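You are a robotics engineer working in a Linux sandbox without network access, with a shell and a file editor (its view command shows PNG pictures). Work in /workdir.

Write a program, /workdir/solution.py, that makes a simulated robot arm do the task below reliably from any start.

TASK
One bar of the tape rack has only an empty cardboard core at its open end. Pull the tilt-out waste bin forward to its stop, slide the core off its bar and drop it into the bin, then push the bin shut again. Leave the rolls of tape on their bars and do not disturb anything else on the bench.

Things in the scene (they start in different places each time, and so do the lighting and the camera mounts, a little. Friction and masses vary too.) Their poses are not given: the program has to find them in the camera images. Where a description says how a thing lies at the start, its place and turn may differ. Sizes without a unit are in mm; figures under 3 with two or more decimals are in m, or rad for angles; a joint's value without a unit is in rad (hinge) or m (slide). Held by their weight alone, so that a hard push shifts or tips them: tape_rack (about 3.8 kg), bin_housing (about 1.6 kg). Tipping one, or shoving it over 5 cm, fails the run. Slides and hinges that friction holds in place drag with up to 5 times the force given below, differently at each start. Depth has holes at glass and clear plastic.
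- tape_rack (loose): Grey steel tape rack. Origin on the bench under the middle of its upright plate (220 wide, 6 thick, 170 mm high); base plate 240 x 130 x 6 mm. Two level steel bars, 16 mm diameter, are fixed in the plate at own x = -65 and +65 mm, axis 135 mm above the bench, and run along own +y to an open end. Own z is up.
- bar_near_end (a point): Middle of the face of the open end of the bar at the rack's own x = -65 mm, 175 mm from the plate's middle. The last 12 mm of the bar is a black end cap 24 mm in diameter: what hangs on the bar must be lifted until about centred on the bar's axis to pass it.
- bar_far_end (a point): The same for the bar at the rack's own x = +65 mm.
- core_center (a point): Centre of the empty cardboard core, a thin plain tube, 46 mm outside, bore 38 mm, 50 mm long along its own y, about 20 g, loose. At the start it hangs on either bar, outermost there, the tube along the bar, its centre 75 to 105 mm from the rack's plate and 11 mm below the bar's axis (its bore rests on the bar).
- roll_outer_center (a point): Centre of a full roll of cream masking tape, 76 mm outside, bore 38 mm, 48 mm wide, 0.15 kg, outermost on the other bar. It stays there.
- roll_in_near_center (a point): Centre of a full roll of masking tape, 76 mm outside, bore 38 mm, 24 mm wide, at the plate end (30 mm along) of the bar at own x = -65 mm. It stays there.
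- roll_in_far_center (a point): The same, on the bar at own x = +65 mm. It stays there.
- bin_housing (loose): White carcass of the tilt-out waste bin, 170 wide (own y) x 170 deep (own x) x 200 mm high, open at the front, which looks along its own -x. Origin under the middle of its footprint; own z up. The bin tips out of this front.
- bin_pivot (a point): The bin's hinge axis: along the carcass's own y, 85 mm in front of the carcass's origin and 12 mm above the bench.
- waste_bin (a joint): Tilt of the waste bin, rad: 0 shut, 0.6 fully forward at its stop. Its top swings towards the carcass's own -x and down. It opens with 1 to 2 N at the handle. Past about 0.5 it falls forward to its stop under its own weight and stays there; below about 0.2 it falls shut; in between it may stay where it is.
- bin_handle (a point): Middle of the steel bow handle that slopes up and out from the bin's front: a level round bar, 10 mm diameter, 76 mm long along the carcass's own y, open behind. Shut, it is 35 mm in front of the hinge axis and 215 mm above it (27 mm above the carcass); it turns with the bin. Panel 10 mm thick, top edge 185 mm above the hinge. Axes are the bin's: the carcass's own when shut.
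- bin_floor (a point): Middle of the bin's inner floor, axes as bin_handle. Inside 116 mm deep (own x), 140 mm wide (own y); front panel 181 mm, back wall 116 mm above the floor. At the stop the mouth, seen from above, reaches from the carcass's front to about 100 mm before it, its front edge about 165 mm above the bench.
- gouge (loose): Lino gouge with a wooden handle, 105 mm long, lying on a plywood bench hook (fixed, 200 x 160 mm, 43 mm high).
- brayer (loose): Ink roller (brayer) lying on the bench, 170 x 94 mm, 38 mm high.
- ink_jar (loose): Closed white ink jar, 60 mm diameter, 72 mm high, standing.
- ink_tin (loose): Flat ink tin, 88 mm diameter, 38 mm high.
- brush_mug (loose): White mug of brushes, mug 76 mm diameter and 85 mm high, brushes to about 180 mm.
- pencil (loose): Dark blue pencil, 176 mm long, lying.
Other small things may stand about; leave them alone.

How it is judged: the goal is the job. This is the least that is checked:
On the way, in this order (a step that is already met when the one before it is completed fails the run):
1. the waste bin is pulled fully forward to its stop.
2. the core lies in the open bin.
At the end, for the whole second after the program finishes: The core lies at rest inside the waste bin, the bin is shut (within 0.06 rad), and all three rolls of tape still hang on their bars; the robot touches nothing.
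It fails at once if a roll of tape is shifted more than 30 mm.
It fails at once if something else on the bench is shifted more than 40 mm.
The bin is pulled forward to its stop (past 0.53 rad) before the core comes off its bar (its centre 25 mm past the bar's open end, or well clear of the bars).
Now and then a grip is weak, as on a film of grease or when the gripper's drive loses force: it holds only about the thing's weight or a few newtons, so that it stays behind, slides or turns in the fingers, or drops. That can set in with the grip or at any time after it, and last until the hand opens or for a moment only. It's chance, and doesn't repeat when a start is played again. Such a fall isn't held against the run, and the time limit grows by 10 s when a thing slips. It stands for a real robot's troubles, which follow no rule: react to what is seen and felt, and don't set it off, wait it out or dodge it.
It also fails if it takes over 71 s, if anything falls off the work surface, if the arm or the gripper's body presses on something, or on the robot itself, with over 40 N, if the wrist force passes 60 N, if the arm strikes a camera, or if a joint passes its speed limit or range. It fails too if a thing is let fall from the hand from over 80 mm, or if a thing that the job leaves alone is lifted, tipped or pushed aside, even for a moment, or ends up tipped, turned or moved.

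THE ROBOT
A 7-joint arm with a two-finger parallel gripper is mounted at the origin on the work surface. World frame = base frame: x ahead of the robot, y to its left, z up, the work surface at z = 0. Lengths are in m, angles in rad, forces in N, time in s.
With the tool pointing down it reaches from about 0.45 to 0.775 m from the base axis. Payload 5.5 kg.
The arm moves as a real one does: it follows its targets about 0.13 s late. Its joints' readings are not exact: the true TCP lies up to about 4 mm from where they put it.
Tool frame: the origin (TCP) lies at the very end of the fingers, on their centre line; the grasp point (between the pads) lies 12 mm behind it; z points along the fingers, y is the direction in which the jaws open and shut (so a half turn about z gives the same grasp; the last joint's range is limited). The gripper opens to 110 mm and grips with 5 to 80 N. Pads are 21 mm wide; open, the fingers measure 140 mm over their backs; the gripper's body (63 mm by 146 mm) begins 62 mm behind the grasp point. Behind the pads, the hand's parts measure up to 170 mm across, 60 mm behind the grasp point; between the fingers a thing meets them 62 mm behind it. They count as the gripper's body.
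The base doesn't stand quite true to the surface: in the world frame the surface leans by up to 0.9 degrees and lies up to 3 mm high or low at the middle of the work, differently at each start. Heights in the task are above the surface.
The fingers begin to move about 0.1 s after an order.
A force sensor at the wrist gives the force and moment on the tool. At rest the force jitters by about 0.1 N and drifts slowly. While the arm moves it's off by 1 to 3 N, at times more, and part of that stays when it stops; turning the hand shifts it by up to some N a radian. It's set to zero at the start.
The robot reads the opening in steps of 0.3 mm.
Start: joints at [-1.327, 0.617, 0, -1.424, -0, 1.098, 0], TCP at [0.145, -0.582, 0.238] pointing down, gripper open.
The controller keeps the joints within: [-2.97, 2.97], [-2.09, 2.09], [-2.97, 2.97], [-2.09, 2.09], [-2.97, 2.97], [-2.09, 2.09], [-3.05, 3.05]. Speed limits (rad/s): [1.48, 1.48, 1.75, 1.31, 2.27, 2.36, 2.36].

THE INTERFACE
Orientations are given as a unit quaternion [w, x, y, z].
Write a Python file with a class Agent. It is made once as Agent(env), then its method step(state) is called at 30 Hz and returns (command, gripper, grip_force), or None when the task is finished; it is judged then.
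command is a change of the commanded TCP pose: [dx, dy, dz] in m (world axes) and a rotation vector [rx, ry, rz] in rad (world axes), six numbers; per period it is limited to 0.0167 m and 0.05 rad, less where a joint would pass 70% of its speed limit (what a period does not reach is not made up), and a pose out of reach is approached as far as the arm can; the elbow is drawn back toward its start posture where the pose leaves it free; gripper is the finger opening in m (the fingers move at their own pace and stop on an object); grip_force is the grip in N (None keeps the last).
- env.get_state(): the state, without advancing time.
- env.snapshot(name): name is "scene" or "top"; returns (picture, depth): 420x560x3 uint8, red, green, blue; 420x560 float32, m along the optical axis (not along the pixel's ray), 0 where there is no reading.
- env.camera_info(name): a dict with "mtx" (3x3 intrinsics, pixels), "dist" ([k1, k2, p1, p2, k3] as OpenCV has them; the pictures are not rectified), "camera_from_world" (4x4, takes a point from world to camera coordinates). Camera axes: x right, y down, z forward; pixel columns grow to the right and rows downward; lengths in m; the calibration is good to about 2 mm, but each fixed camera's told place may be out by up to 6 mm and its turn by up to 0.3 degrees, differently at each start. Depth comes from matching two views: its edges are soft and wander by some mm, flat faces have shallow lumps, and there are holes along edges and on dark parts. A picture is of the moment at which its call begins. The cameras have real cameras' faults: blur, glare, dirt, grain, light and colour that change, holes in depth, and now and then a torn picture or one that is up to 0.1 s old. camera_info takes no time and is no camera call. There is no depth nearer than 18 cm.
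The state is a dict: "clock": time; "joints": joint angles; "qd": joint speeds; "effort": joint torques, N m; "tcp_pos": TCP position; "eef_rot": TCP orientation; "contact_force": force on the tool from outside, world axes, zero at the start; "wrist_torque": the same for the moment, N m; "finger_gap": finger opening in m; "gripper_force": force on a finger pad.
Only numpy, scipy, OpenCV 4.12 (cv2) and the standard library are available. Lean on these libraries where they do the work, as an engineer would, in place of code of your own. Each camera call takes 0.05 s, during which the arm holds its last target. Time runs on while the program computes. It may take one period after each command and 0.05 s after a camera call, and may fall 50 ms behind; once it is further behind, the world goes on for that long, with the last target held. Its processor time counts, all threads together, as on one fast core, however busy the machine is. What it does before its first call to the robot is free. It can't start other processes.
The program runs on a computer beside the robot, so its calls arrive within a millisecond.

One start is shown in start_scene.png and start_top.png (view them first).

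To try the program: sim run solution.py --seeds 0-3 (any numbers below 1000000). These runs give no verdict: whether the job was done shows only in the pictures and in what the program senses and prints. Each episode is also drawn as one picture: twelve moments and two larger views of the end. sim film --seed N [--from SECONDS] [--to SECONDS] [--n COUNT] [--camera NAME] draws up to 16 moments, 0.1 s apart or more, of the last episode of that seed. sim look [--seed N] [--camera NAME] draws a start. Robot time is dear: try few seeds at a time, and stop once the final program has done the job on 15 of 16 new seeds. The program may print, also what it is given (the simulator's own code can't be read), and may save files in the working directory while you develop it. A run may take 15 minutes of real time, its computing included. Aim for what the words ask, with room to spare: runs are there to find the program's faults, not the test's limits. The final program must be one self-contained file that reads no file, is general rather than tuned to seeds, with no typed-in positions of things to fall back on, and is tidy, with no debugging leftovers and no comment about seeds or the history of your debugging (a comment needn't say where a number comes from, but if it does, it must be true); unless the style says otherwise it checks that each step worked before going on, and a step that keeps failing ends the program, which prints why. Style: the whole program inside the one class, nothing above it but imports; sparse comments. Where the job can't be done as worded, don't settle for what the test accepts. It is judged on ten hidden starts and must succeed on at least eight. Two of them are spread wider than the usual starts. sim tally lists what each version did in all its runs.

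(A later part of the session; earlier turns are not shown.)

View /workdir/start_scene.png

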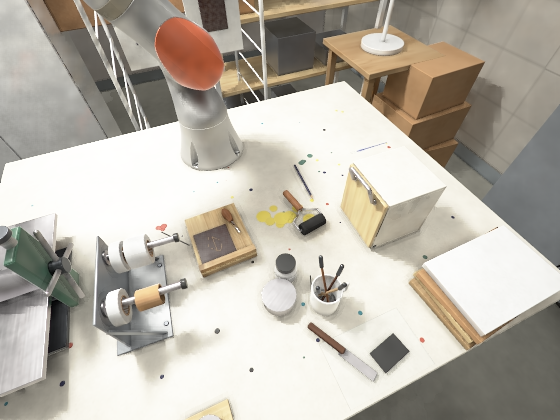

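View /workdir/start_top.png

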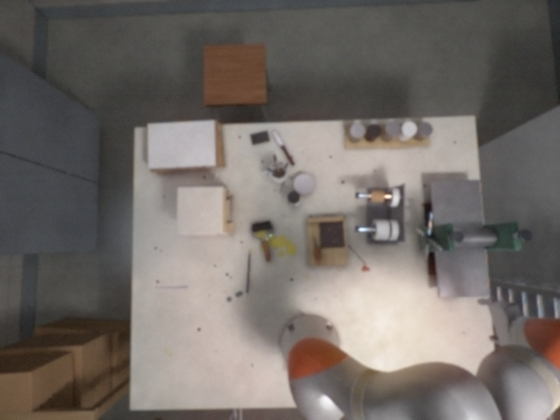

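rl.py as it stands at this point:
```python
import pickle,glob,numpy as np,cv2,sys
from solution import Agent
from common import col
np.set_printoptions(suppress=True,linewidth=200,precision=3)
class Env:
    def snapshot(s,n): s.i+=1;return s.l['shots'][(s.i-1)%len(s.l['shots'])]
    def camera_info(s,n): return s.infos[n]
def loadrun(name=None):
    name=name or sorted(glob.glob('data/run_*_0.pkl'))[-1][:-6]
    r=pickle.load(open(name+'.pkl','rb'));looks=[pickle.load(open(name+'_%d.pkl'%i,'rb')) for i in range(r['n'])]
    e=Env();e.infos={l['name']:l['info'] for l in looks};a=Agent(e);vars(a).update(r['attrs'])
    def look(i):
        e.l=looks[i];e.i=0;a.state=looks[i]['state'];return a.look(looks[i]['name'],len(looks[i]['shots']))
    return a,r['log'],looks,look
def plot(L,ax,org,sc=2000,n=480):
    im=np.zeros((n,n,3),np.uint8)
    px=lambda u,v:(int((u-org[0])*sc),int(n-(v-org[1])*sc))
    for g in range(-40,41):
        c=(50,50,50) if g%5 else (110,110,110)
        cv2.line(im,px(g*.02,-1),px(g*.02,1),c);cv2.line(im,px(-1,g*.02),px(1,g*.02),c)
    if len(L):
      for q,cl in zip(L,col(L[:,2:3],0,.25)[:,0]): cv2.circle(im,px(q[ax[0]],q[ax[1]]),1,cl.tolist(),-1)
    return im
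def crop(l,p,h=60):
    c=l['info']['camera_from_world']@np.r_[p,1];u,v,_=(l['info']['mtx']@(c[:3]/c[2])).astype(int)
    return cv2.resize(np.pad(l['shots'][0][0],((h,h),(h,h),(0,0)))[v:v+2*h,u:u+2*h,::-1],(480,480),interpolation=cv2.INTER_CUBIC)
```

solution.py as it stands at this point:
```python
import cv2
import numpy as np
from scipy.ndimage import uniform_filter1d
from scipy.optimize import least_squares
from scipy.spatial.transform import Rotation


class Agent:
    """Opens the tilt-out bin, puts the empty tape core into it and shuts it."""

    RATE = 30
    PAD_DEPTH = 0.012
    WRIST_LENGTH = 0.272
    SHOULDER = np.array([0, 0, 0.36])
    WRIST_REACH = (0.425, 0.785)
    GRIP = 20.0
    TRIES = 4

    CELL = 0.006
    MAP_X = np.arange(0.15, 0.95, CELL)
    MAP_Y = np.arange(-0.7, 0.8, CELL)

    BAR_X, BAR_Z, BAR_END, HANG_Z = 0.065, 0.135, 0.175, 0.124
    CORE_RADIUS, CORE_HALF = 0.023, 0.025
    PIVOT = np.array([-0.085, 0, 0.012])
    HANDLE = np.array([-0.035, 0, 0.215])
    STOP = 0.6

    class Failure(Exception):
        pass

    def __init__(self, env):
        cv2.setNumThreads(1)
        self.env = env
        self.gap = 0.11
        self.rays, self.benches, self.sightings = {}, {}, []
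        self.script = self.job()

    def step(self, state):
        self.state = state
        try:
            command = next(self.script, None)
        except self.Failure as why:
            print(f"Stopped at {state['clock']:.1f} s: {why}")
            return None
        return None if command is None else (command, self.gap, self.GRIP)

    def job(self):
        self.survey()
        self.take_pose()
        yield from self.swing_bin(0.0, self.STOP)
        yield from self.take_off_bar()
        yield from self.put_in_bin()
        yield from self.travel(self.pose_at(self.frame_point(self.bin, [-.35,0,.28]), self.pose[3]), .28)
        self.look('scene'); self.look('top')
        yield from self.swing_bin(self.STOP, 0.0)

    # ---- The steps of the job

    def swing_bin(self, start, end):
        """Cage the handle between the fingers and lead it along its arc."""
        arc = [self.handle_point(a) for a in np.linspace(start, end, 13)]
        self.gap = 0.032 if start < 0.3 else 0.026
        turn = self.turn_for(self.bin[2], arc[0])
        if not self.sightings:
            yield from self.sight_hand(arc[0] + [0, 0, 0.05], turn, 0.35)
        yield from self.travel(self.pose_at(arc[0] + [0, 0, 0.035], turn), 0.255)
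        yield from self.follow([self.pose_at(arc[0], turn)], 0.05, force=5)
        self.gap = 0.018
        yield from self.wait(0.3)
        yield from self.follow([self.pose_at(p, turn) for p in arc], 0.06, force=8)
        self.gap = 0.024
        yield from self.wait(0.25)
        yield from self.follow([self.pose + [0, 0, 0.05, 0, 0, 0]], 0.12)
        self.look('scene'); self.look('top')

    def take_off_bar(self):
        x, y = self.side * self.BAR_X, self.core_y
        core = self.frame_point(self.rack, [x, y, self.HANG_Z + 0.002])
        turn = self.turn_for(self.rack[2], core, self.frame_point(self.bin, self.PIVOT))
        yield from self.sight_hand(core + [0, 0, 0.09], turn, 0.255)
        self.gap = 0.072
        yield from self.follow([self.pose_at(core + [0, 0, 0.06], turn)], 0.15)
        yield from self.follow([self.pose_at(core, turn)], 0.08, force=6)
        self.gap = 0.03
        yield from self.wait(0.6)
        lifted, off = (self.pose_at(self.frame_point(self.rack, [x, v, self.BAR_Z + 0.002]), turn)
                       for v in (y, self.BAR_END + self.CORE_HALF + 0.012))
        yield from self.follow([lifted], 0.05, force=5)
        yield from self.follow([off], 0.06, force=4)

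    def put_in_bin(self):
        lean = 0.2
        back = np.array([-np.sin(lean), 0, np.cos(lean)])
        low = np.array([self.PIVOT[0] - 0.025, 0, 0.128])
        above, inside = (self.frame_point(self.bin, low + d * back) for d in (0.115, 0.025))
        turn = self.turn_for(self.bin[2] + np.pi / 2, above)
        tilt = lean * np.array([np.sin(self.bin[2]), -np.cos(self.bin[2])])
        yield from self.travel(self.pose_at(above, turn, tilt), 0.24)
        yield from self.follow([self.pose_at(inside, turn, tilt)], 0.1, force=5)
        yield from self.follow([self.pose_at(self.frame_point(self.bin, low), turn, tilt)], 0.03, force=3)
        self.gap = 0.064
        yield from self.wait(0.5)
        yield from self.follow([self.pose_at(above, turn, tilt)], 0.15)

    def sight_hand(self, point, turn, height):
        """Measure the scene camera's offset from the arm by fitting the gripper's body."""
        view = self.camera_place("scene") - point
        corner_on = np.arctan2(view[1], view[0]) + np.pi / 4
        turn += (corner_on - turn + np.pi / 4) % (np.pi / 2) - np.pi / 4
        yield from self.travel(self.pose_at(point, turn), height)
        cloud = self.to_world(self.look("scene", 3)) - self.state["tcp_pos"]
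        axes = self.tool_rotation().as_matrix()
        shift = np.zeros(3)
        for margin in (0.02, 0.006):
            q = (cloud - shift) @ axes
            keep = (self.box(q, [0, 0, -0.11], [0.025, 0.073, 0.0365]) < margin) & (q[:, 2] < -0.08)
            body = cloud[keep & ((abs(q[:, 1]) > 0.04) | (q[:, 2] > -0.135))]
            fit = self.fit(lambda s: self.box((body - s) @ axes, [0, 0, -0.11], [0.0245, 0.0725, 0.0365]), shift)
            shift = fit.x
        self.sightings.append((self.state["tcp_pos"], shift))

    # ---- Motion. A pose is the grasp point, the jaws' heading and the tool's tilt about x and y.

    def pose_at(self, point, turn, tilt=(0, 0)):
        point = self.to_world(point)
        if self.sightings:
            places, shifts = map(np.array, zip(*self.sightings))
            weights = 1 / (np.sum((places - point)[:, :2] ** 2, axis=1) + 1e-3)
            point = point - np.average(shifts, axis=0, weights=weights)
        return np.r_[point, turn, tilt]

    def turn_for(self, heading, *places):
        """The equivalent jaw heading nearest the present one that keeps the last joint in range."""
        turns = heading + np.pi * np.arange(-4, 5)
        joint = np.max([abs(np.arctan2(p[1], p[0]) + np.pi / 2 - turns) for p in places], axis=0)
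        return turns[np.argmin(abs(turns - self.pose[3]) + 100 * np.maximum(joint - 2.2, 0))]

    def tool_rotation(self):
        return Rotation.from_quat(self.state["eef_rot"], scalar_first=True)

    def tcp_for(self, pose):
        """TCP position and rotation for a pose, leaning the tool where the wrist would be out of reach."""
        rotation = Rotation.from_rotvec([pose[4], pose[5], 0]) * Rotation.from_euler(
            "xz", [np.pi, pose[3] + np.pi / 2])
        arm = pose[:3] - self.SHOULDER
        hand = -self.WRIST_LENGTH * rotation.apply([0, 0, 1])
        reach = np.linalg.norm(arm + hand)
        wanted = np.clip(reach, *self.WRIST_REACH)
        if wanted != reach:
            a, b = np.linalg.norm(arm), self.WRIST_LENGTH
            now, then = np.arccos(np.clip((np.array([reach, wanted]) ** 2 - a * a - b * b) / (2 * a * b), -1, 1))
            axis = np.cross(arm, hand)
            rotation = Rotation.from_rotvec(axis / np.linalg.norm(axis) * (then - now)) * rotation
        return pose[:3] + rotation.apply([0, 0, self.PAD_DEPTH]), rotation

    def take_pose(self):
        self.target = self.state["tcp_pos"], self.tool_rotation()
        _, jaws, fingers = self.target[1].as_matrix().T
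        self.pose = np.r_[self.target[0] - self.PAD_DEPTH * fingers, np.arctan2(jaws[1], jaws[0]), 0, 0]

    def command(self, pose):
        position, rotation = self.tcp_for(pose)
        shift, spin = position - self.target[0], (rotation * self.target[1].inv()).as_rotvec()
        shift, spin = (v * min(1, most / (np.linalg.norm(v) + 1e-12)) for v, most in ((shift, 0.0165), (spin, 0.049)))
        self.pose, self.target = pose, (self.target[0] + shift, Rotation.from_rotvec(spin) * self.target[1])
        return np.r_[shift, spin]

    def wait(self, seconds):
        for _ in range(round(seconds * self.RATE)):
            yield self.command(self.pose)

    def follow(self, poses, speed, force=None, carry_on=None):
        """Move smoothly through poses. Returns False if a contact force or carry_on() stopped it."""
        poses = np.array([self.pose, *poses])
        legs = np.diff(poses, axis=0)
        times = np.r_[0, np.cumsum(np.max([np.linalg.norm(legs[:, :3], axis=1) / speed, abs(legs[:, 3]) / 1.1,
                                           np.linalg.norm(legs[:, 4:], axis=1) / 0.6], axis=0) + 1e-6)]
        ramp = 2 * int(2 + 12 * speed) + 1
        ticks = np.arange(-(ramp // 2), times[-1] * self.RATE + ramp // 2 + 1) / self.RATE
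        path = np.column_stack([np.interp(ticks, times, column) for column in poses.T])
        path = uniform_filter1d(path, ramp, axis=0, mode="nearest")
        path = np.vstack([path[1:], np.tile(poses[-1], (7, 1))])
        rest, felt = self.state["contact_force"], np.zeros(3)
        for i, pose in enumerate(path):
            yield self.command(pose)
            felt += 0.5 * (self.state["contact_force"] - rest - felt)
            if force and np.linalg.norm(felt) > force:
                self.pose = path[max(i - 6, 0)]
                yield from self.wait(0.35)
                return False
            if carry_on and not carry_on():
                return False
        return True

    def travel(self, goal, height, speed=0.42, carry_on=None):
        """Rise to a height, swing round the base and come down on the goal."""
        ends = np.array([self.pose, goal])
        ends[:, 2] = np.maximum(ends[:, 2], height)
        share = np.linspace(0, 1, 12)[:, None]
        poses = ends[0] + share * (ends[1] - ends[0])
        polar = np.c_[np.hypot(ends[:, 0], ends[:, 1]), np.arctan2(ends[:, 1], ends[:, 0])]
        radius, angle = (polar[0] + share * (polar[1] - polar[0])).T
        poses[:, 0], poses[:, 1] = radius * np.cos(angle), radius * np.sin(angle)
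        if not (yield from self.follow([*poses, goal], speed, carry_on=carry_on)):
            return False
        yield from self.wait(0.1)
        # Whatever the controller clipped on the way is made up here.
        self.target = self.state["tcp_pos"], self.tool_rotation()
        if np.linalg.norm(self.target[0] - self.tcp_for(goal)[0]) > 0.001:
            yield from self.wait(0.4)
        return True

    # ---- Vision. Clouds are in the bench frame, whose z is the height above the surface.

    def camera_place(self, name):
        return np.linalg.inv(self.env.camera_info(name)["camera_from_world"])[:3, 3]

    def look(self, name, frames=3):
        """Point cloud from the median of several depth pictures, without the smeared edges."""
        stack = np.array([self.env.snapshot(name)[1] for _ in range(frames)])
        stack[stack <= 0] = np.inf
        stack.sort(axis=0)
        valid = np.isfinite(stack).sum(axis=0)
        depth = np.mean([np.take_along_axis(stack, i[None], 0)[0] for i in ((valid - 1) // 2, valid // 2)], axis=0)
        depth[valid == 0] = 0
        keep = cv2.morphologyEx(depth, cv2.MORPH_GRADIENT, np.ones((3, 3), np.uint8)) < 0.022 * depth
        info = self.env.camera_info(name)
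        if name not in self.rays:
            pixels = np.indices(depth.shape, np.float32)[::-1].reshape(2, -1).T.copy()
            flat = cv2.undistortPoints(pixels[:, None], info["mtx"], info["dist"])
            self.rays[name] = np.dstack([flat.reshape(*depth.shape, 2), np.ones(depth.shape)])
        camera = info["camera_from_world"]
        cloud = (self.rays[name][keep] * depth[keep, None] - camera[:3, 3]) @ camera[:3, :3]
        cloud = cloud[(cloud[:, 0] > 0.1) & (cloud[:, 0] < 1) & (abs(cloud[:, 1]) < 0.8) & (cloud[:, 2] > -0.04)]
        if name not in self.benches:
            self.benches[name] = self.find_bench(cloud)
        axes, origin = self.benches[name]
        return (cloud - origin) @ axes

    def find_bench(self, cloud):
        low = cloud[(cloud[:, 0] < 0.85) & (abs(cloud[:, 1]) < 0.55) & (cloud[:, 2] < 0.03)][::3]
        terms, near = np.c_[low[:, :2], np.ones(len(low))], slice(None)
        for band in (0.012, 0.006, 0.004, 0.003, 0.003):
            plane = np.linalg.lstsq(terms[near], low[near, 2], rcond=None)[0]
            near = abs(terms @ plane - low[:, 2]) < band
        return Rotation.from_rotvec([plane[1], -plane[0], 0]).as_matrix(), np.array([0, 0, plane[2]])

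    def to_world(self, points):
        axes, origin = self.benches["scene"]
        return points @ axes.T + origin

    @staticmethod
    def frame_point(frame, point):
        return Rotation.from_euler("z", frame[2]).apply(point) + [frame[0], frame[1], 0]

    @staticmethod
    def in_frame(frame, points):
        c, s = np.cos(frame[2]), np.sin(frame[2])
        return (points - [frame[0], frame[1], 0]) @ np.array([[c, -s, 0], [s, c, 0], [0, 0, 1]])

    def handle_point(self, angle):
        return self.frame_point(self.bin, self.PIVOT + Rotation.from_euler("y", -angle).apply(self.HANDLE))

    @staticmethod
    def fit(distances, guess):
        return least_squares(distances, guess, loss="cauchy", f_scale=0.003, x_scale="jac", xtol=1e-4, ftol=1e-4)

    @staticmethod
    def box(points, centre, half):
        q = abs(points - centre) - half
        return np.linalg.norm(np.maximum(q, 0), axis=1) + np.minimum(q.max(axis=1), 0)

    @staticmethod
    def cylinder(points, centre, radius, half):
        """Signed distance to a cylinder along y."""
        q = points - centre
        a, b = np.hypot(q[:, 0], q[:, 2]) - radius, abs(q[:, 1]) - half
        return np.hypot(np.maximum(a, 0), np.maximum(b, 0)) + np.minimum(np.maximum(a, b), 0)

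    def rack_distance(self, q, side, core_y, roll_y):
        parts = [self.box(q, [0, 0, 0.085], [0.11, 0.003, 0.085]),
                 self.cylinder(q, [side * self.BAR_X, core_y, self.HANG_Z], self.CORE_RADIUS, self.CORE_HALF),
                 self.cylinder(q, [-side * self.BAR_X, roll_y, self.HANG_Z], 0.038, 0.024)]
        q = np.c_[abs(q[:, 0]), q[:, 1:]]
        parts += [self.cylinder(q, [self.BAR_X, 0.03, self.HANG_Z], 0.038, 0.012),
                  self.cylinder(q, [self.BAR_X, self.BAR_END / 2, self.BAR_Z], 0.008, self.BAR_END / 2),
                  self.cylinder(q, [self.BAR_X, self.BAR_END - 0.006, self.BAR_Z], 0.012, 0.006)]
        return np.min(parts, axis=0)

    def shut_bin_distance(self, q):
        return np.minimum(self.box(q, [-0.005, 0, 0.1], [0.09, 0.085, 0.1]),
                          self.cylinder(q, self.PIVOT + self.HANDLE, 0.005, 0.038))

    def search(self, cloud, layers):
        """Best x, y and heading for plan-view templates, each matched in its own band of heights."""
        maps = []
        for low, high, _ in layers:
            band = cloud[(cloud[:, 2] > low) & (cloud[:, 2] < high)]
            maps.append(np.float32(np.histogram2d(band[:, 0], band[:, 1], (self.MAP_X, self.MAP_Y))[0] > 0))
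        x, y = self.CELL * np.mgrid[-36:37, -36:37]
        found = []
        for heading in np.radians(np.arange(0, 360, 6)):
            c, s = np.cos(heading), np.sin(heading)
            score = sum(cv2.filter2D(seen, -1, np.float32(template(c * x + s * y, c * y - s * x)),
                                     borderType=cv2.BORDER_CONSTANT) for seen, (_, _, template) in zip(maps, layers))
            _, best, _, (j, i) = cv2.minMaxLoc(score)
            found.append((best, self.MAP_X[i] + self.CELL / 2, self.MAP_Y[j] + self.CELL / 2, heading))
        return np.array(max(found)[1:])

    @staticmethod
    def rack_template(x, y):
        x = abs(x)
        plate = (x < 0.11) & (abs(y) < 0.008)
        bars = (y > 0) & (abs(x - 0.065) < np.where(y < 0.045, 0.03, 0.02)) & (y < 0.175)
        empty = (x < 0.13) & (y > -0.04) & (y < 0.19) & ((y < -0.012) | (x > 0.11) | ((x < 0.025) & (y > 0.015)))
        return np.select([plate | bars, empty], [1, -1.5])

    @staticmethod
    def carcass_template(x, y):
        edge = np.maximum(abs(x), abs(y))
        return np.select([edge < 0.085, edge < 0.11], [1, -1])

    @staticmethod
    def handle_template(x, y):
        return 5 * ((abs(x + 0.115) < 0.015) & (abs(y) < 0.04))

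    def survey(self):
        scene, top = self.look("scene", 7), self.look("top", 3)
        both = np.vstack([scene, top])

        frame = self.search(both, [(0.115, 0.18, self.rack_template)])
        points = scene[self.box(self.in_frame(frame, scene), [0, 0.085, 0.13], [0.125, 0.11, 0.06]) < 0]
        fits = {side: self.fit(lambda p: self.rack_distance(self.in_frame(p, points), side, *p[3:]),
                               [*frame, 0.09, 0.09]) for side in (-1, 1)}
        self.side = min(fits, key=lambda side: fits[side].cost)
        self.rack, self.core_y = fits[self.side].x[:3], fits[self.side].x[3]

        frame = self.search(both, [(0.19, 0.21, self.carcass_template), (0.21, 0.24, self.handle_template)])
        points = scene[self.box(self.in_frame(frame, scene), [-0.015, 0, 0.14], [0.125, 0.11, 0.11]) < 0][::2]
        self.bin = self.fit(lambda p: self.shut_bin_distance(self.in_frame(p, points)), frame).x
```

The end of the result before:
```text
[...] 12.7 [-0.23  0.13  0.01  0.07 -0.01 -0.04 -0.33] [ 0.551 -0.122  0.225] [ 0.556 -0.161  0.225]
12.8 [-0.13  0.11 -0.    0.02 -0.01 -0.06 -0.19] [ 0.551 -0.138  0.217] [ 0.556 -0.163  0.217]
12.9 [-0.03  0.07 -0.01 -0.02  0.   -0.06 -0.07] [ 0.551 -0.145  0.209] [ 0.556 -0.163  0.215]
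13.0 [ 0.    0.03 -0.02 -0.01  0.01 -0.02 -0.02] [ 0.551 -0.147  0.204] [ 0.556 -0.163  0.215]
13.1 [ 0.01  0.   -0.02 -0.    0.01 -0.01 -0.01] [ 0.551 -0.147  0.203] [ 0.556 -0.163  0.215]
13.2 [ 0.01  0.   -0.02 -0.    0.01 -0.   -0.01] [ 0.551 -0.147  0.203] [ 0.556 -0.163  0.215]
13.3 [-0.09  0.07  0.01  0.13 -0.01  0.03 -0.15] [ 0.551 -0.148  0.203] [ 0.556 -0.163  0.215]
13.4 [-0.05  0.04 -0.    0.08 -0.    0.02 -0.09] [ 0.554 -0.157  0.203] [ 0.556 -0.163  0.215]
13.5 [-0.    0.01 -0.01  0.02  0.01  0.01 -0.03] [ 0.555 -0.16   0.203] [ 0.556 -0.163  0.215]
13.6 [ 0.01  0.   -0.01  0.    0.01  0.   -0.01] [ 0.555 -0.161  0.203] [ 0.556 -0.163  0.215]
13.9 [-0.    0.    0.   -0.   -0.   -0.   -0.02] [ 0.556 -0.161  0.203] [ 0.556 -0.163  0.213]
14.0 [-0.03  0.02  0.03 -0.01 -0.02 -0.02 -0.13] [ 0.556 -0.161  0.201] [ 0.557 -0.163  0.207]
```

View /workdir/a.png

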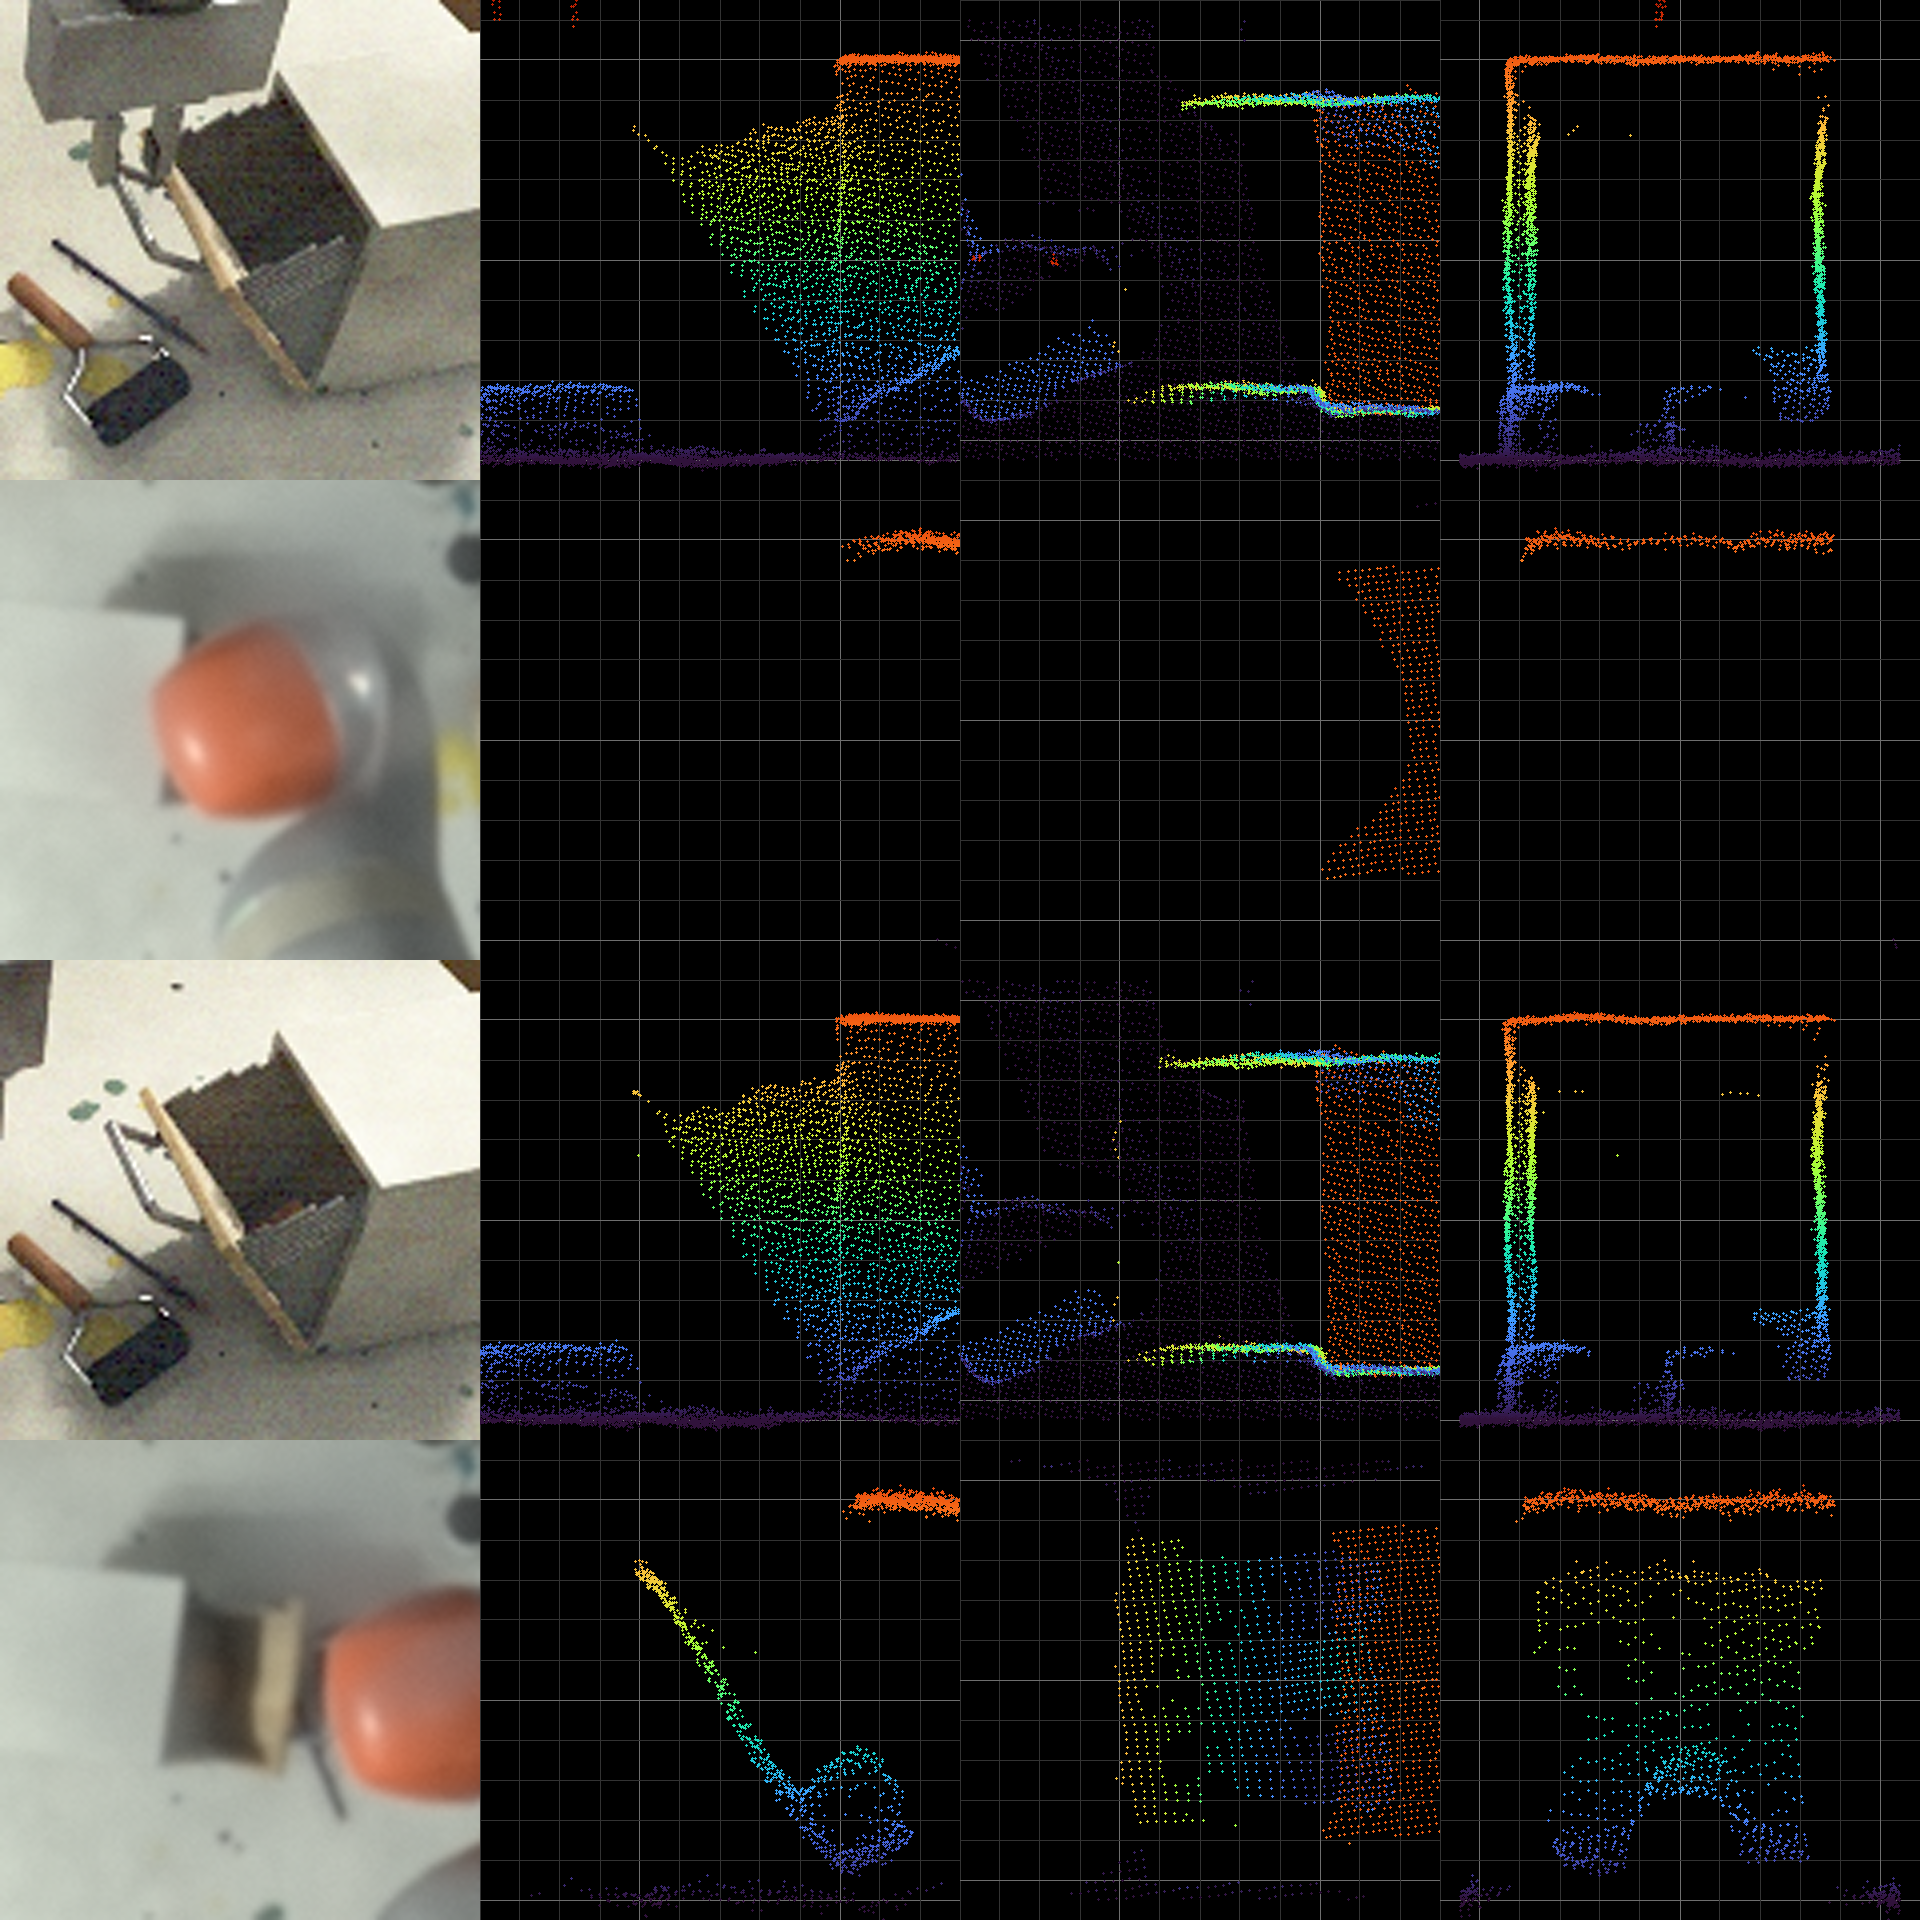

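```bash
cd /workdir; python3 - <<'E'
s=open('solution.py').read()
a=s.index("    def job(self):"); b=s.index("    # ---- Motion.")
s=s[:a]+'''    def job(self):
        self.survey()
        self.take_pose()
        yield from self.sight_hand(self.handle_point(0) + [0, 0, 0.05], self.bin[2], 0.35)
        yield from self.set_bin(self.STOP)
        yield from self.bin_core()
        yield from self.set_bin(0.0)

    # ---- The steps of the job

    def set_bin(self, goal):
        angle = self.STOP - goal
        for _ in range(self.TRIES):
            yield from self.swing_bin(angle, goal)
            angle = self.bin_angle()
            if abs(angle - goal) < 0.045:
                return
        raise self.Failure(f"the bin stays at {angle:.2f} rad and will not go to {goal:.2f} rad")

    def swing_bin(self, start, end):
        """Cage the handle between the fingers and lead it along its arc until the end stop is felt."""
        arc = np.array([self.handle_point(a) for a in np.linspace(start, end, 13)])
        ahead = self.frame_point([0, 0, self.bin[2]], [-1 if end else 1, 0, 0])
        # The pad creeps along the bar so that its friction helps the swing.
        arc[:, 2] += np.linspace(0.003, -0.003, len(arc)) * (1 if end else -1)
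        turn = self.turn_for(self.bin[2], arc[0])
        self.gap = 0.028
        yield from self.travel(self.pose_at(arc[0] + [0, 0, 0.035], turn), 0.265)
        if (yield from self.follow([self.pose_at(arc[0], turn)], 0.05, force=4)):
            self.gap = 0.018
            yield from self.wait(0.25)
            drag = []

            def note_drag():
                drag.append(self.state["gripper_force"])
                return True

            if (yield from self.follow([self.pose_at(p, turn) for p in arc], 0.06, force=9, carry_on=note_drag)):
                limit = np.median(drag[-20:-8]) + 0.7
                yield from self.follow([self.pose_at(arc[-1] + 0.011 * ahead, turn)], 0.007, force=6,
                                       carry_on=lambda: self.state["gripper_force"] < limit)
                yield from self.follow([self.pose - np.r_[0.004 * ahead, 0, 0, 0]], 0.04)
            self.gap = 0.024
            yield from self.wait(0.2)
        yield from self.follow([self.pose + [0, 0, 0.06, 0, 0, 0]], 0.12)

    def bin_core(self):
        fetch = self.take_off_bar
        for _ in range(self.TRIES):
            released = (yield from fetch()) and (yield from self.put_in_bin())
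            mouth = self.frame_point(self.bin, self.PIVOT)
            aside = np.arctan2(mouth[1], mouth[0]) + 0.3
            lookout = np.array([0.52 * np.cos(aside), 0.52 * np.sin(aside), 0.3])
            yield from self.travel(self.pose_at(lookout, self.turn_for(self.bin[2], lookout, mouth)), 0.28)
            clouds = {name: self.look(name, 5) for name in self.CAMERAS}
            fresh = {name: self.fresh_points(name, cloud) for name, cloud in clouds.items()}
            if sum(self.inside_bin(points).sum() for points in fresh.values()) >= 15:
                return
            if self.core_on_bar(clouds["scene"]):
                fetch = self.take_off_bar
            elif core := self.fallen_core(fresh):
                fetch = partial(self.pick_up, *core, clouds)
            elif released:
                return  # Let go deep in the bin and seen nowhere else: the walls hide it.
            else:
                raise self.Failure("the core was lost and neither camera can see it")
        raise self.Failure(f"the core is still not in the bin after {self.TRIES} tries")

    def take_off_bar(self):
        def on_bar(along, height):
            return self.frame_point(self.rack, [self.side * self.BAR_X, along, height])

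        core = on_bar(self.core_y, self.HANG_Z)
        turn = self.turn_for(self.rack[2], core, self.frame_point(self.bin, self.PIVOT))
        self.gap = 0.072
        yield from self.sight_hand(core + [0, 0, 0.09], turn, 0.265)
        if len(self.known["top"]) == 1:
            for name in self.CAMERAS:
                cloud = self.look(name)
                self.known[name].append(cloud[self.in_frame(self.bin, cloud)[:, 0] > -0.27])
        yield from self.follow([self.pose_at(core + [0, 0, 0.06], turn)], 0.15)
        if (yield from self.follow([self.pose_at(core, turn)], 0.08, force=5)) and (yield from self.grip()):
            width = self.state["finger_gap"]

            def firm():
                return abs(self.state["finger_gap"] - width) < 0.002 and self.state["gripper_force"] > self.GRIP / 2

            clear = self.BAR_END + self.CORE_HALF
            lifted, off = (self.pose_at(on_bar(y, self.BAR_Z), turn) for y in (self.core_y, clear + 0.012))
            if (yield from self.follow([lifted, lifted, off], 0.06, force=4.5, carry_on=firm)):
                return True
            yield from self.wait(0.2)
            along = self.core_y + np.linalg.norm((self.pose - lifted)[:2])
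            if self.holding() and along > clear - 0.005:
                return (yield from self.follow([off], 0.04, force=8))
            if self.holding():
                back = [self.pose_at(on_bar(min(along, 0.11), z), turn) for z in (self.BAR_Z, self.HANG_Z + 0.002)]
                yield from self.follow(back, 0.05, force=8)
        self.gap = 0.072
        yield from self.wait(0.4)
        yield from self.follow([self.pose + [0, 0, 0.06, 0, 0, 0]], 0.15)
        return False

    def pick_up(self, centre, axis, clouds):
        point, turn, tilt, self.gap = self.plan_grasp(centre, axis, clouds)
        back = Rotation.from_rotvec([*tilt, 0]).apply([0, 0, 1])
        high, near, grasp = (self.pose_at(point + d * back, turn, tilt)
                             for d in (max(0.06, (0.25 - point[2]) / back[2]), 0.045, 0))
        yield from self.travel(high, 0.27)
        if (yield from self.follow([near], 0.15, force=6)):
            yield from self.follow([grasp], 0.04, force=3.5)
        held = np.linalg.norm((self.pose - grasp)[:3]) < 0.015 and (yield from self.grip())
        if not held:
            self.gap = 0.07
            yield from self.wait(0.3)
        yield from self.follow([high], 0.18)
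        return held and self.holding()

    def put_in_bin(self):
        """Lower the core deep into the bin, leaning the hand clear of the carcass, and let go."""
        lean = 0.2
        back = np.array([-np.sin(lean), 0, np.cos(lean)])
        tilt = lean * np.array([np.sin(self.bin[2]), -np.cos(self.bin[2])])
        lowest = np.array([self.PIVOT[0] - 0.024, 0, 0.116])
        turn = self.turn_for(self.bin[2] + np.pi / 2, self.frame_point(self.bin, lowest))
        above, inside, low = (self.pose_at(self.frame_point(self.bin, lowest + d * back), turn, tilt)
                              for d in (0.125, 0.025, 0))
        if not (yield from self.travel(above, 0.24, 0.32, self.holding)):
            return False
        for force in (4, 6, 6):
            if (yield from self.follow([inside], 0.09, force=force + 1)):
                yield from self.follow([low], 0.03, force=force - 1)
            held = self.holding()
            if not held or self.pose[2] < low[2] + 0.02:
                self.gap = 0.066
                yield from self.wait(0.5)
                yield from self.follow([above], 0.15)
                return held
            yield from self.follow([above], 0.1)
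        raise self.Failure("something keeps the hand from going down into the bin")

    def grip(self):
        self.gap = 0.03
        yield from self.wait(0.6)
        return self.holding()

    def holding(self):
        return self.state["finger_gap"] > 0.036

    def sight_hand(self, point, turn, height):
        """Measure the scene camera's offset from the arm by fitting the gripper's body, seen corner on."""
        view = np.linalg.inv(self.env.camera_info("scene")["camera_from_world"])[:3, 3] - point
        corner_on = np.arctan2(view[1], view[0]) + np.pi / 4
        turn = self.turn_for(turn, point) if not self.sightings else turn
        turn += (corner_on - turn + np.pi / 4) % (np.pi / 2) - np.pi / 4
        yield from self.travel(self.pose_at(point, turn), height)
        axes = self.tool_rotation().as_matrix()
        for _ in range(self.TRIES):
            cloud = self.to_world(self.look("scene", 4)) - self.state["tcp_pos"]
            shift = np.zeros(3)
            for margin in (0.02, 0.006):
                q = (cloud - shift) @ axes
                flange = (abs(q[:, 1]) < 0.04) & (q[:, 2] < -0.135)
                body = cloud[(self.box(q, *self.BODY) < margin) & (q[:, 2] < -0.08) & ~flange]
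                if len(body) < 150:
                    break
                fit = self.fit(lambda s: self.box((body - s) @ axes, *self.BODY), shift)
                shift = fit.x
            else:
                if np.median(abs(fit.fun)) < 0.002 and np.linalg.norm(shift) < 0.022:
                    self.sightings.append((self.state["tcp_pos"], shift))
                    return
        if not self.sightings:
            raise self.Failure("the scene camera cannot make out the hand")

    def plan_grasp(self, centre, axis, clouds):
        """The grasp across a fallen core, or on its two ends, that leaves the hand most room."""
        things = np.vstack([*clouds.values(), *(known[0] for known in self.known.values())])
        things = things[(things[:, 2] > 0.012) & (things[:, 2] < 0.24)
                        & (np.linalg.norm((things - centre)[:, :2], axis=1) < 0.3)]
        bow = [self.frame_point(self.bin, self.tub_points(self.STOP, self.HANDLE + [0, y, 0]))
               for y in np.linspace(-0.04, 0.04, 9)]
        things = np.vstack([np.unique(np.round(things / 0.004), axis=0) * 0.004, bow])
        things = things[self.core_distance(things, centre, axis) > 0.007]
        tilts = [np.zeros(2)] + [size * np.array([np.cos(a), np.sin(a)])
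                                 for size in (0.25, 0.5, 0.75) for a in np.arange(8) * np.pi / 4]
        options = []
        for heading, tilt in product(np.arctan2(axis[1], axis[0]) + np.arange(12) * np.pi / 12, tilts):
            turn = self.turn_for(heading, centre)
            rotation = self.tcp_for(self.pose_at(centre, turn, tilt))[1]
            axes = rotation.as_matrix()
            skew = abs(axes[:, 1] @ axis)
            if 0.35 < skew < 0.96 or (rotation * self.upright(turn, tilt).inv()).magnitude() > 0.05:
                continue
            on_ends = skew > 0.5
            point, gap = centre - axes[:, 2] * (0.014 if on_ends else 0.002), 0.072 if on_ends else 0.068
            q = (things - point) @ axes
            q[:, 1] = abs(q[:, 1])
            room = min(self.box(q, [0, gap / 2 + 0.004, -0.19], [0.011, 0.012, 0.202]).min(),
                       self.box(q, [0, 0, -0.26], [0.032, 0.075, 0.2]).min(),
                       self.box(q, [0, 0, -0.35], [0.07, 0.07, 0.2]).min(),
                       point[2] + abs(axes[2]) @ [-0.011, -gap / 2 - 0.015, -self.PAD_DEPTH])
            cost = 0.006 * np.linalg.norm(tilt) + (0.004 if on_ends else 0.008 * skew)
            options.append((min(room, 0.008) - cost, room, (point, turn, tilt, gap)))
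        options = [option for option in options if option[1] > 0]
        if not options:
            raise self.Failure("the fallen core lies where the hand cannot get at it")
        return max(options, key=lambda option: option[0])[2]

'''+s[b:]
s=s.replace('''import cv2
import numpy as np
from scipy.ndimage import uniform_filter1d
from scipy.optimize import least_squares
''','''from functools import partial
from itertools import product

import cv2
import numpy as np
from scipy.ndimage import uniform_filter1d
from scipy.optimize import least_squares
from scipy.spatial import cKDTree
''')
s=s.replace('''    GRIP = 20.0
''','''    BODY = ([0, 0, -0.11], [0.0245, 0.0725, 0.0365])
    GRIP = 20.0
''').replace('''    CELL = 0.006
''','''    CAMERAS = ("scene", "top")
    CELL = 0.006
''').replace("self.rays, self.benches, self.sightings = {}, {}, []","self.rays, self.benches, self.depths = {}, {}, {}\n        self.sightings = []")
s=s.replace('''    def tcp_for(self, pose):''','''    @staticmethod
    def upright(turn, tilt):
        return Rotation.from_rotvec([*tilt, 0]) * Rotation.from_euler("xz", [np.pi, turn + np.pi / 2])

    def tcp_for(self, pose):''').replace('''        rotation = Rotation.from_rotvec([pose[4], pose[5], 0]) * Rotation.from_euler(
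            "xz", [np.pi, pose[3] + np.pi / 2])
''','''        rotation = self.upright(pose[3], pose[4:])
''')
s=s.replace('''        times = np.r_[0, np.cumsum(np.max([np.linalg.norm(legs[:, :3], axis=1) / speed, abs(legs[:, 3]) / 1.1,
                                           np.linalg.norm(legs[:, 4:], axis=1) / 0.6], axis=0) + 1e-6)]
''','''        swing = np.diff(np.arctan2(poses[:, 1], poses[:, 0]))
        needs = [np.linalg.norm(legs[:, :3], axis=1) / speed, abs(swing) / 0.85, abs(legs[:, 3]) / 1.3,
                 abs(legs[:, 3] - swing) / 1.45, np.linalg.norm(legs[:, 4:], axis=1) / 0.5]
        times = np.r_[0, np.cumsum(np.maximum(np.max(needs, axis=0), 1e-3))]
''')
s=s.replace('''        yield from self.wait(0.1)
        # Whatever the controller clipped on the way is made up here.
        self.target = self.state["tcp_pos"], self.tool_rotation()
        if np.linalg.norm(self.target[0] - self.tcp_for(goal)[0]) > 0.001:
            yield from self.wait(0.4)
        return True
''','''        # Whatever the controller clipped on the way is made up here.
        for _ in range(self.TRIES):
            yield from self.wait(0.1)
            error = self.state["tcp_pos"] - self.target[0]
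            if np.linalg.norm(error) < 0.001 and (self.tool_rotation() * self.target[1].inv()).magnitude() < 0.005:
                return True
            self.target = self.state["tcp_pos"], self.tool_rotation()
            self.pose = goal + np.r_[error, 0, 0, 0]
            yield from self.follow([goal], 0.1)
        raise self.Failure("the arm cannot reach its goal")
''')
a=s.index("    def camera_place"); b=s.index("    def look(")
s=s[:a]+s[b:]
s=s.replace("        depth[valid == 0] = 0\n","        depth[valid == 0] = 0\n        self.depths[name] = depth\n")
s=s.replace('''        return self.frame_point(self.bin, self.PIVOT + Rotation.from_euler("y", -angle).apply(self.HANDLE))
''','''        return self.frame_point(self.bin, self.tub_points(angle, self.HANDLE))

    def tub_points(self, angle, points):
        """Points of the tilting bin, given from its hinge, in the carcass's frame."""
        return self.PIVOT + Rotation.from_euler("y", -angle).apply(points)
''')
a=s.index("    def survey(self)")
s=s[:a]+'''    def fit_rack(self, cloud, frame, side, core_y):
        points = cloud[self.box(self.in_frame(frame, cloud), [0, 0.085, 0.13], [0.125, 0.11, 0.06]) < 0]
        if len(points) < 100:
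            raise self.Failure("the tape rack cannot be seen")
        return self.fit(lambda p: self.rack_distance(self.in_frame(p, points), side, *p[3:]), [*frame, core_y, 0.09])

    def survey(self):
        scene, top = self.look("scene", 7), self.look("top", 5)
        both = np.vstack([scene, top])

        frame = self.search(both, [(0.115, 0.18, self.rack_template)])
        fits = {side: self.fit_rack(scene, frame, side, 0.09) for side in (-1, 1)}
        self.side = min(fits, key=lambda side: fits[side].cost)
        rack = fits[self.side]
        self.rack, self.core_y = rack.x[:3], rack.x[3]

        frame = self.search(both, [(0.19, 0.21, self.carcass_template), (0.21, 0.24, self.handle_template)])
        points = scene[self.box(self.in_frame(frame, scene), [-0.015, 0, 0.14], [0.125, 0.11, 0.11]) < 0]
        if len(points) < 300:
            raise self.Failure("the waste bin cannot be seen")
        carcass = self.fit(lambda p: self.shut_bin_distance(self.in_frame(p, points)), frame)
        self.bin = carcass.x
        if max(np.median(abs(fit.fun)) for fit in (rack, carcass)) > 0.004:
            raise self.Failure("the rack or the bin does not look as described")

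        # The rack, seen by both cameras, brings the top camera into line with the scene camera.
        middle = [0, 0.06, 0]
        shift = (self.frame_point(self.fit_rack(top, self.rack, self.side, self.core_y).x, middle)
                 - self.frame_point(self.rack, middle))
        axes, origin = self.benches["top"]
        self.benches["top"] = axes, origin + axes @ shift
        self.known = {"scene": [scene], "top": [top - shift]}

    def bin_angle(self):
        """The tilt at which the bin's panel and side walls best agree with the scene camera's depth."""
        self.look("scene", 4)
        depth, info = self.depths["scene"], self.env.camera_info("scene")
        camera = info["camera_from_world"]
        panel = np.mgrid[-0.01:0:3j, -0.08:0.08:17j, 0.07:0.18:12j].reshape(3, -1).T
        walls = np.mgrid[0.004:0.1:17j, -0.073:0.073:2j, 0.07:0.17:11j].reshape(3, -1).T
        shape = np.vstack([panel, walls[walls[:, 2] < 0.17 - 0.6 * walls[:, 0]]])
        angles, scores = np.arange(0, self.STOP + 0.005, 0.01), []
        for angle in angles:
            points = self.tub_points(angle, shape)
            points = self.frame_point(self.bin, points[points[:, 0] <= self.PIVOT[0]])
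            points = self.to_world(points) @ camera[:3, :3].T + camera[:3, 3]
            pixels = cv2.projectPoints(points, np.zeros(3), np.zeros(3), info["mtx"], info["dist"])[0]
            seen = cv2.remap(depth, np.float32(pixels), None, cv2.INTER_NEAREST)[:, 0]
            beyond = seen - points[:, 2]
            scores.append(np.sum(np.exp(-(beyond / 0.006) ** 2)) - np.sum(beyond > 0.02))
        return angles[np.argmax(scores)]

    def fresh_points(self, name, cloud):
        """Points of things that were not there before the core was moved."""
        cloud = cloud[(cloud[:, 2] > 0.012) & (cloud[:, 2] < 0.23) & (np.hypot(cloud[:, 0], cloud[:, 1]) > 0.2)]
        gaps = cKDTree(np.vstack(self.known[name])).query(cloud, distance_upper_bound=0.02)[0]
        cloud = cloud[gaps > 0.008]
        return cloud[cKDTree(cloud).query_ball_point(cloud, 0.012, return_length=True) >= 6]

    def inside_bin(self, points):
        q = Rotation.from_euler("y", self.STOP).as_matrix() @ (self.in_frame(self.bin, points) - self.PIVOT).T
        return self.box(q.T, [0.058, 0, 0.05], [0.058, 0.068, 0.05]) < 0

    def core_on_bar(self, cloud):
        """Whether the core still hangs on its bar; if so, its place is measured anew."""
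        q = self.in_frame(self.rack, cloud) - [self.side * self.BAR_X, 0, self.HANG_Z]
        on_tube = abs(np.hypot(q[:, 0], q[:, 2]) - self.CORE_RADIUS) < 0.006
        along = q[on_tube & (abs(q[:, 0]) > 0.013) & (q[:, 1] > 0.05) & (q[:, 1] < 0.2), 1]
        if len(along) < 20:
            return False
        fit = self.fit_rack(cloud, self.rack, self.side, np.median(along))
        self.rack, self.core_y = fit.x[:3], fit.x[3]
        return True

    def core_distance(self, points, centre, axis):
        along = (points - centre) @ axis
        across = np.linalg.norm(points - centre - along[:, None] * axis, axis=1)
        return self.box(np.c_[across, along], [0.021, 0], [0.002, self.CORE_HALF])

    def fallen_core(self, fresh):
        """Centre and axis of the tube that best fits the densest clump of fresh points, if there is one."""
        points = np.vstack(list(fresh.values()))
        crowd = cKDTree(points).query_ball_point(points, 0.03, return_length=True)
        if len(points) == 0 or crowd.max() < 30:
            return None
        points = points[np.linalg.norm(points - points[crowd.argmax()], axis=1) < 0.055]
        guess = [*np.median(points[:, :2], axis=0), np.percentile(points[:, 2], 95) - self.CORE_RADIUS]

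        def direction(heading, pitch):
            return Rotation.from_euler("yz", [pitch, heading]).apply([1, 0, 0])

        starts = [(0, 1.5)] + [(heading, 0) for heading in np.arange(4) * np.pi / 4]
        best = min((self.fit(lambda p: self.core_distance(points, p[:3], direction(*p[3:])), [*guess, *start])
                    for start in starts), key=lambda fit: fit.cost).x
        return best[:3], direction(*best[3:])
'''
s=s.replace("[lifted, lifted, off]","[lifted, off]")
open('solution.py','w').write(s)
E
cat > v4.py <<'E'
from rl import *
import time
a,log,looks,look=loadrun()
for i in (0,3,5,6,8):
    look(i);a.env.i=0;t=time.process_time();print(i,a.bin_angle(),time.process_time()-t)
class E2:
    def __init__(s,d): s.d=d;s.i=0
    def snapshot(s,n): s.i+=1;return s.d[n][s.i%5]
    def camera_info(s,n): return s.d[n+'_info']
for sd in range(12):
    a=Agent(E2(pickle.load(open(f'data/s{sd}.pkl','rb'))));t=time.process_time();a.survey();t=time.process_time()-t
    sc=a.known['scene'][0];L=a.in_frame(a.bin,sc);k=a.box(L,[-0.015, 0, 0.14], [0.125, 0.11, 0.11]) < 0
    front=(L[:,0]<-.08)&(L[:,2]<.196)&(abs(L[:,1])<.08)
    P=sc[k&~front];out=[]
    for dx in(-.008,.008):
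        g=a.bin+np.r_[dx*np.cos(a.bin[2]),dx*np.sin(a.bin[2]),.04]
        f=a.fit(lambda p:a.shut_bin_distance(a.in_frame(p,P)),g).x;out.append(a.in_frame(a.bin,np.r_[f[:2],0])[:2]*1e3)
    q=a.in_frame(a.rack,sc)-[a.side*a.BAR_X,0,a.HANG_Z];n=((abs(np.hypot(q[:,0],q[:,2])-.023)<.006)&(abs(q[:,0])>.013)&(q[:,1]>.05)&(q[:,1]<.2)).sum()
    print(sd,'%.2f'%t,a.rack,a.side,a.bin,'angle',a.bin_angle(),'front',(k&front).sum(),'handle',(k&(L[:,2]>.215)).sum(),np.round(out,1).tolist(),'core pts',n)
E
python3 v4.py
```

```text
0 0.02 0.12722211500000014
3 0.5700000000000001 0.1268408849999998
5 0.5700000000000001 0.12695766499999994
6 0.5700000000000001 0.114249045
8 0.02 0.1266705640000001
0 1.09 [ 0.472 -0.248  6.047] 1 [0.464 0.433 1.471] angle 0.02 front 838 handle 10 [[-7.3, 0.0], [3.0, -0.0]] core pts 109
1 1.19 [ 0.59  -0.227  0.217] -1 [0.501 0.423 1.677] angle 0.04 front 1420 handle 26 [[2.4, 0.0], [2.7, -0.0]] core pts 88
2 1.12 [ 0.416 -0.362  6.085] 1 [0.455 0.369 5.994] angle 0.0 front 0 handle 1 [[0.0, 0.1], [0.0, 0.1]] core pts 133
3 1.17 [ 0.567 -0.339  0.045] -1 [0.537 0.457 1.641] angle 0.04 front 1604 handle 32 [[-5.1, -0.1], [3.4, -0.2]] core pts 130
4 1.16 [ 0.544 -0.338  6.074] -1 [0.5   0.473 1.396] angle 0.02 front 929 handle 16 [[2.6, -0.0], [2.9, -0.0]] core pts 115
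5 1.10 [ 0.485 -0.35   6.182] 1 [0.538 0.468 1.512] angle 0.04 front 1301 handle 21 [[2.5, -0.1], [2.6, -0.1]] core pts 117
6 1.08 [ 0.549 -0.258 -0.053] 1 [0.592 0.388 1.561] angle 0.01 front 1203 handle 40 [[-5.4, -0.0], [2.7, -0.1]] core pts 121
7 1.15 [ 0.564 -0.281  6.138] -1 [0.475 0.388 1.125] angle 0.02 front 111 handle 3 [[2.1, -0.0], [2.1, -0.0]] core pts 103
8 1.11 [ 0.483 -0.363  0.137] -1 [0.589 0.417 1.105] angle 0.0 front 137 handle 16 [[-5.5, 0.0], [1.6, -0.0]] core pts 113
9 1.13 [ 0.458 -0.255  6.132] -1 [0.512 0.316 1.421] angle 0.02 front 205 handle 7 [[1.9, -0.0], [1.9, -0.0]] core pts 110
10 1.09 [ 0.512 -0.265  6.099] -1 [0.616 0.306 1.404] angle 0.01 front 360 handle 22 [[-4.4, 0.0], [2.8, -0.0]] core pts 104
11 1.13 [ 0.46  -0.283  6.054] -1 [0.501 0.501 1.319] angle 0.01 front 913 handle 11 [[2.3, -0.1], [2.6, -0.1]] core pts 106
```

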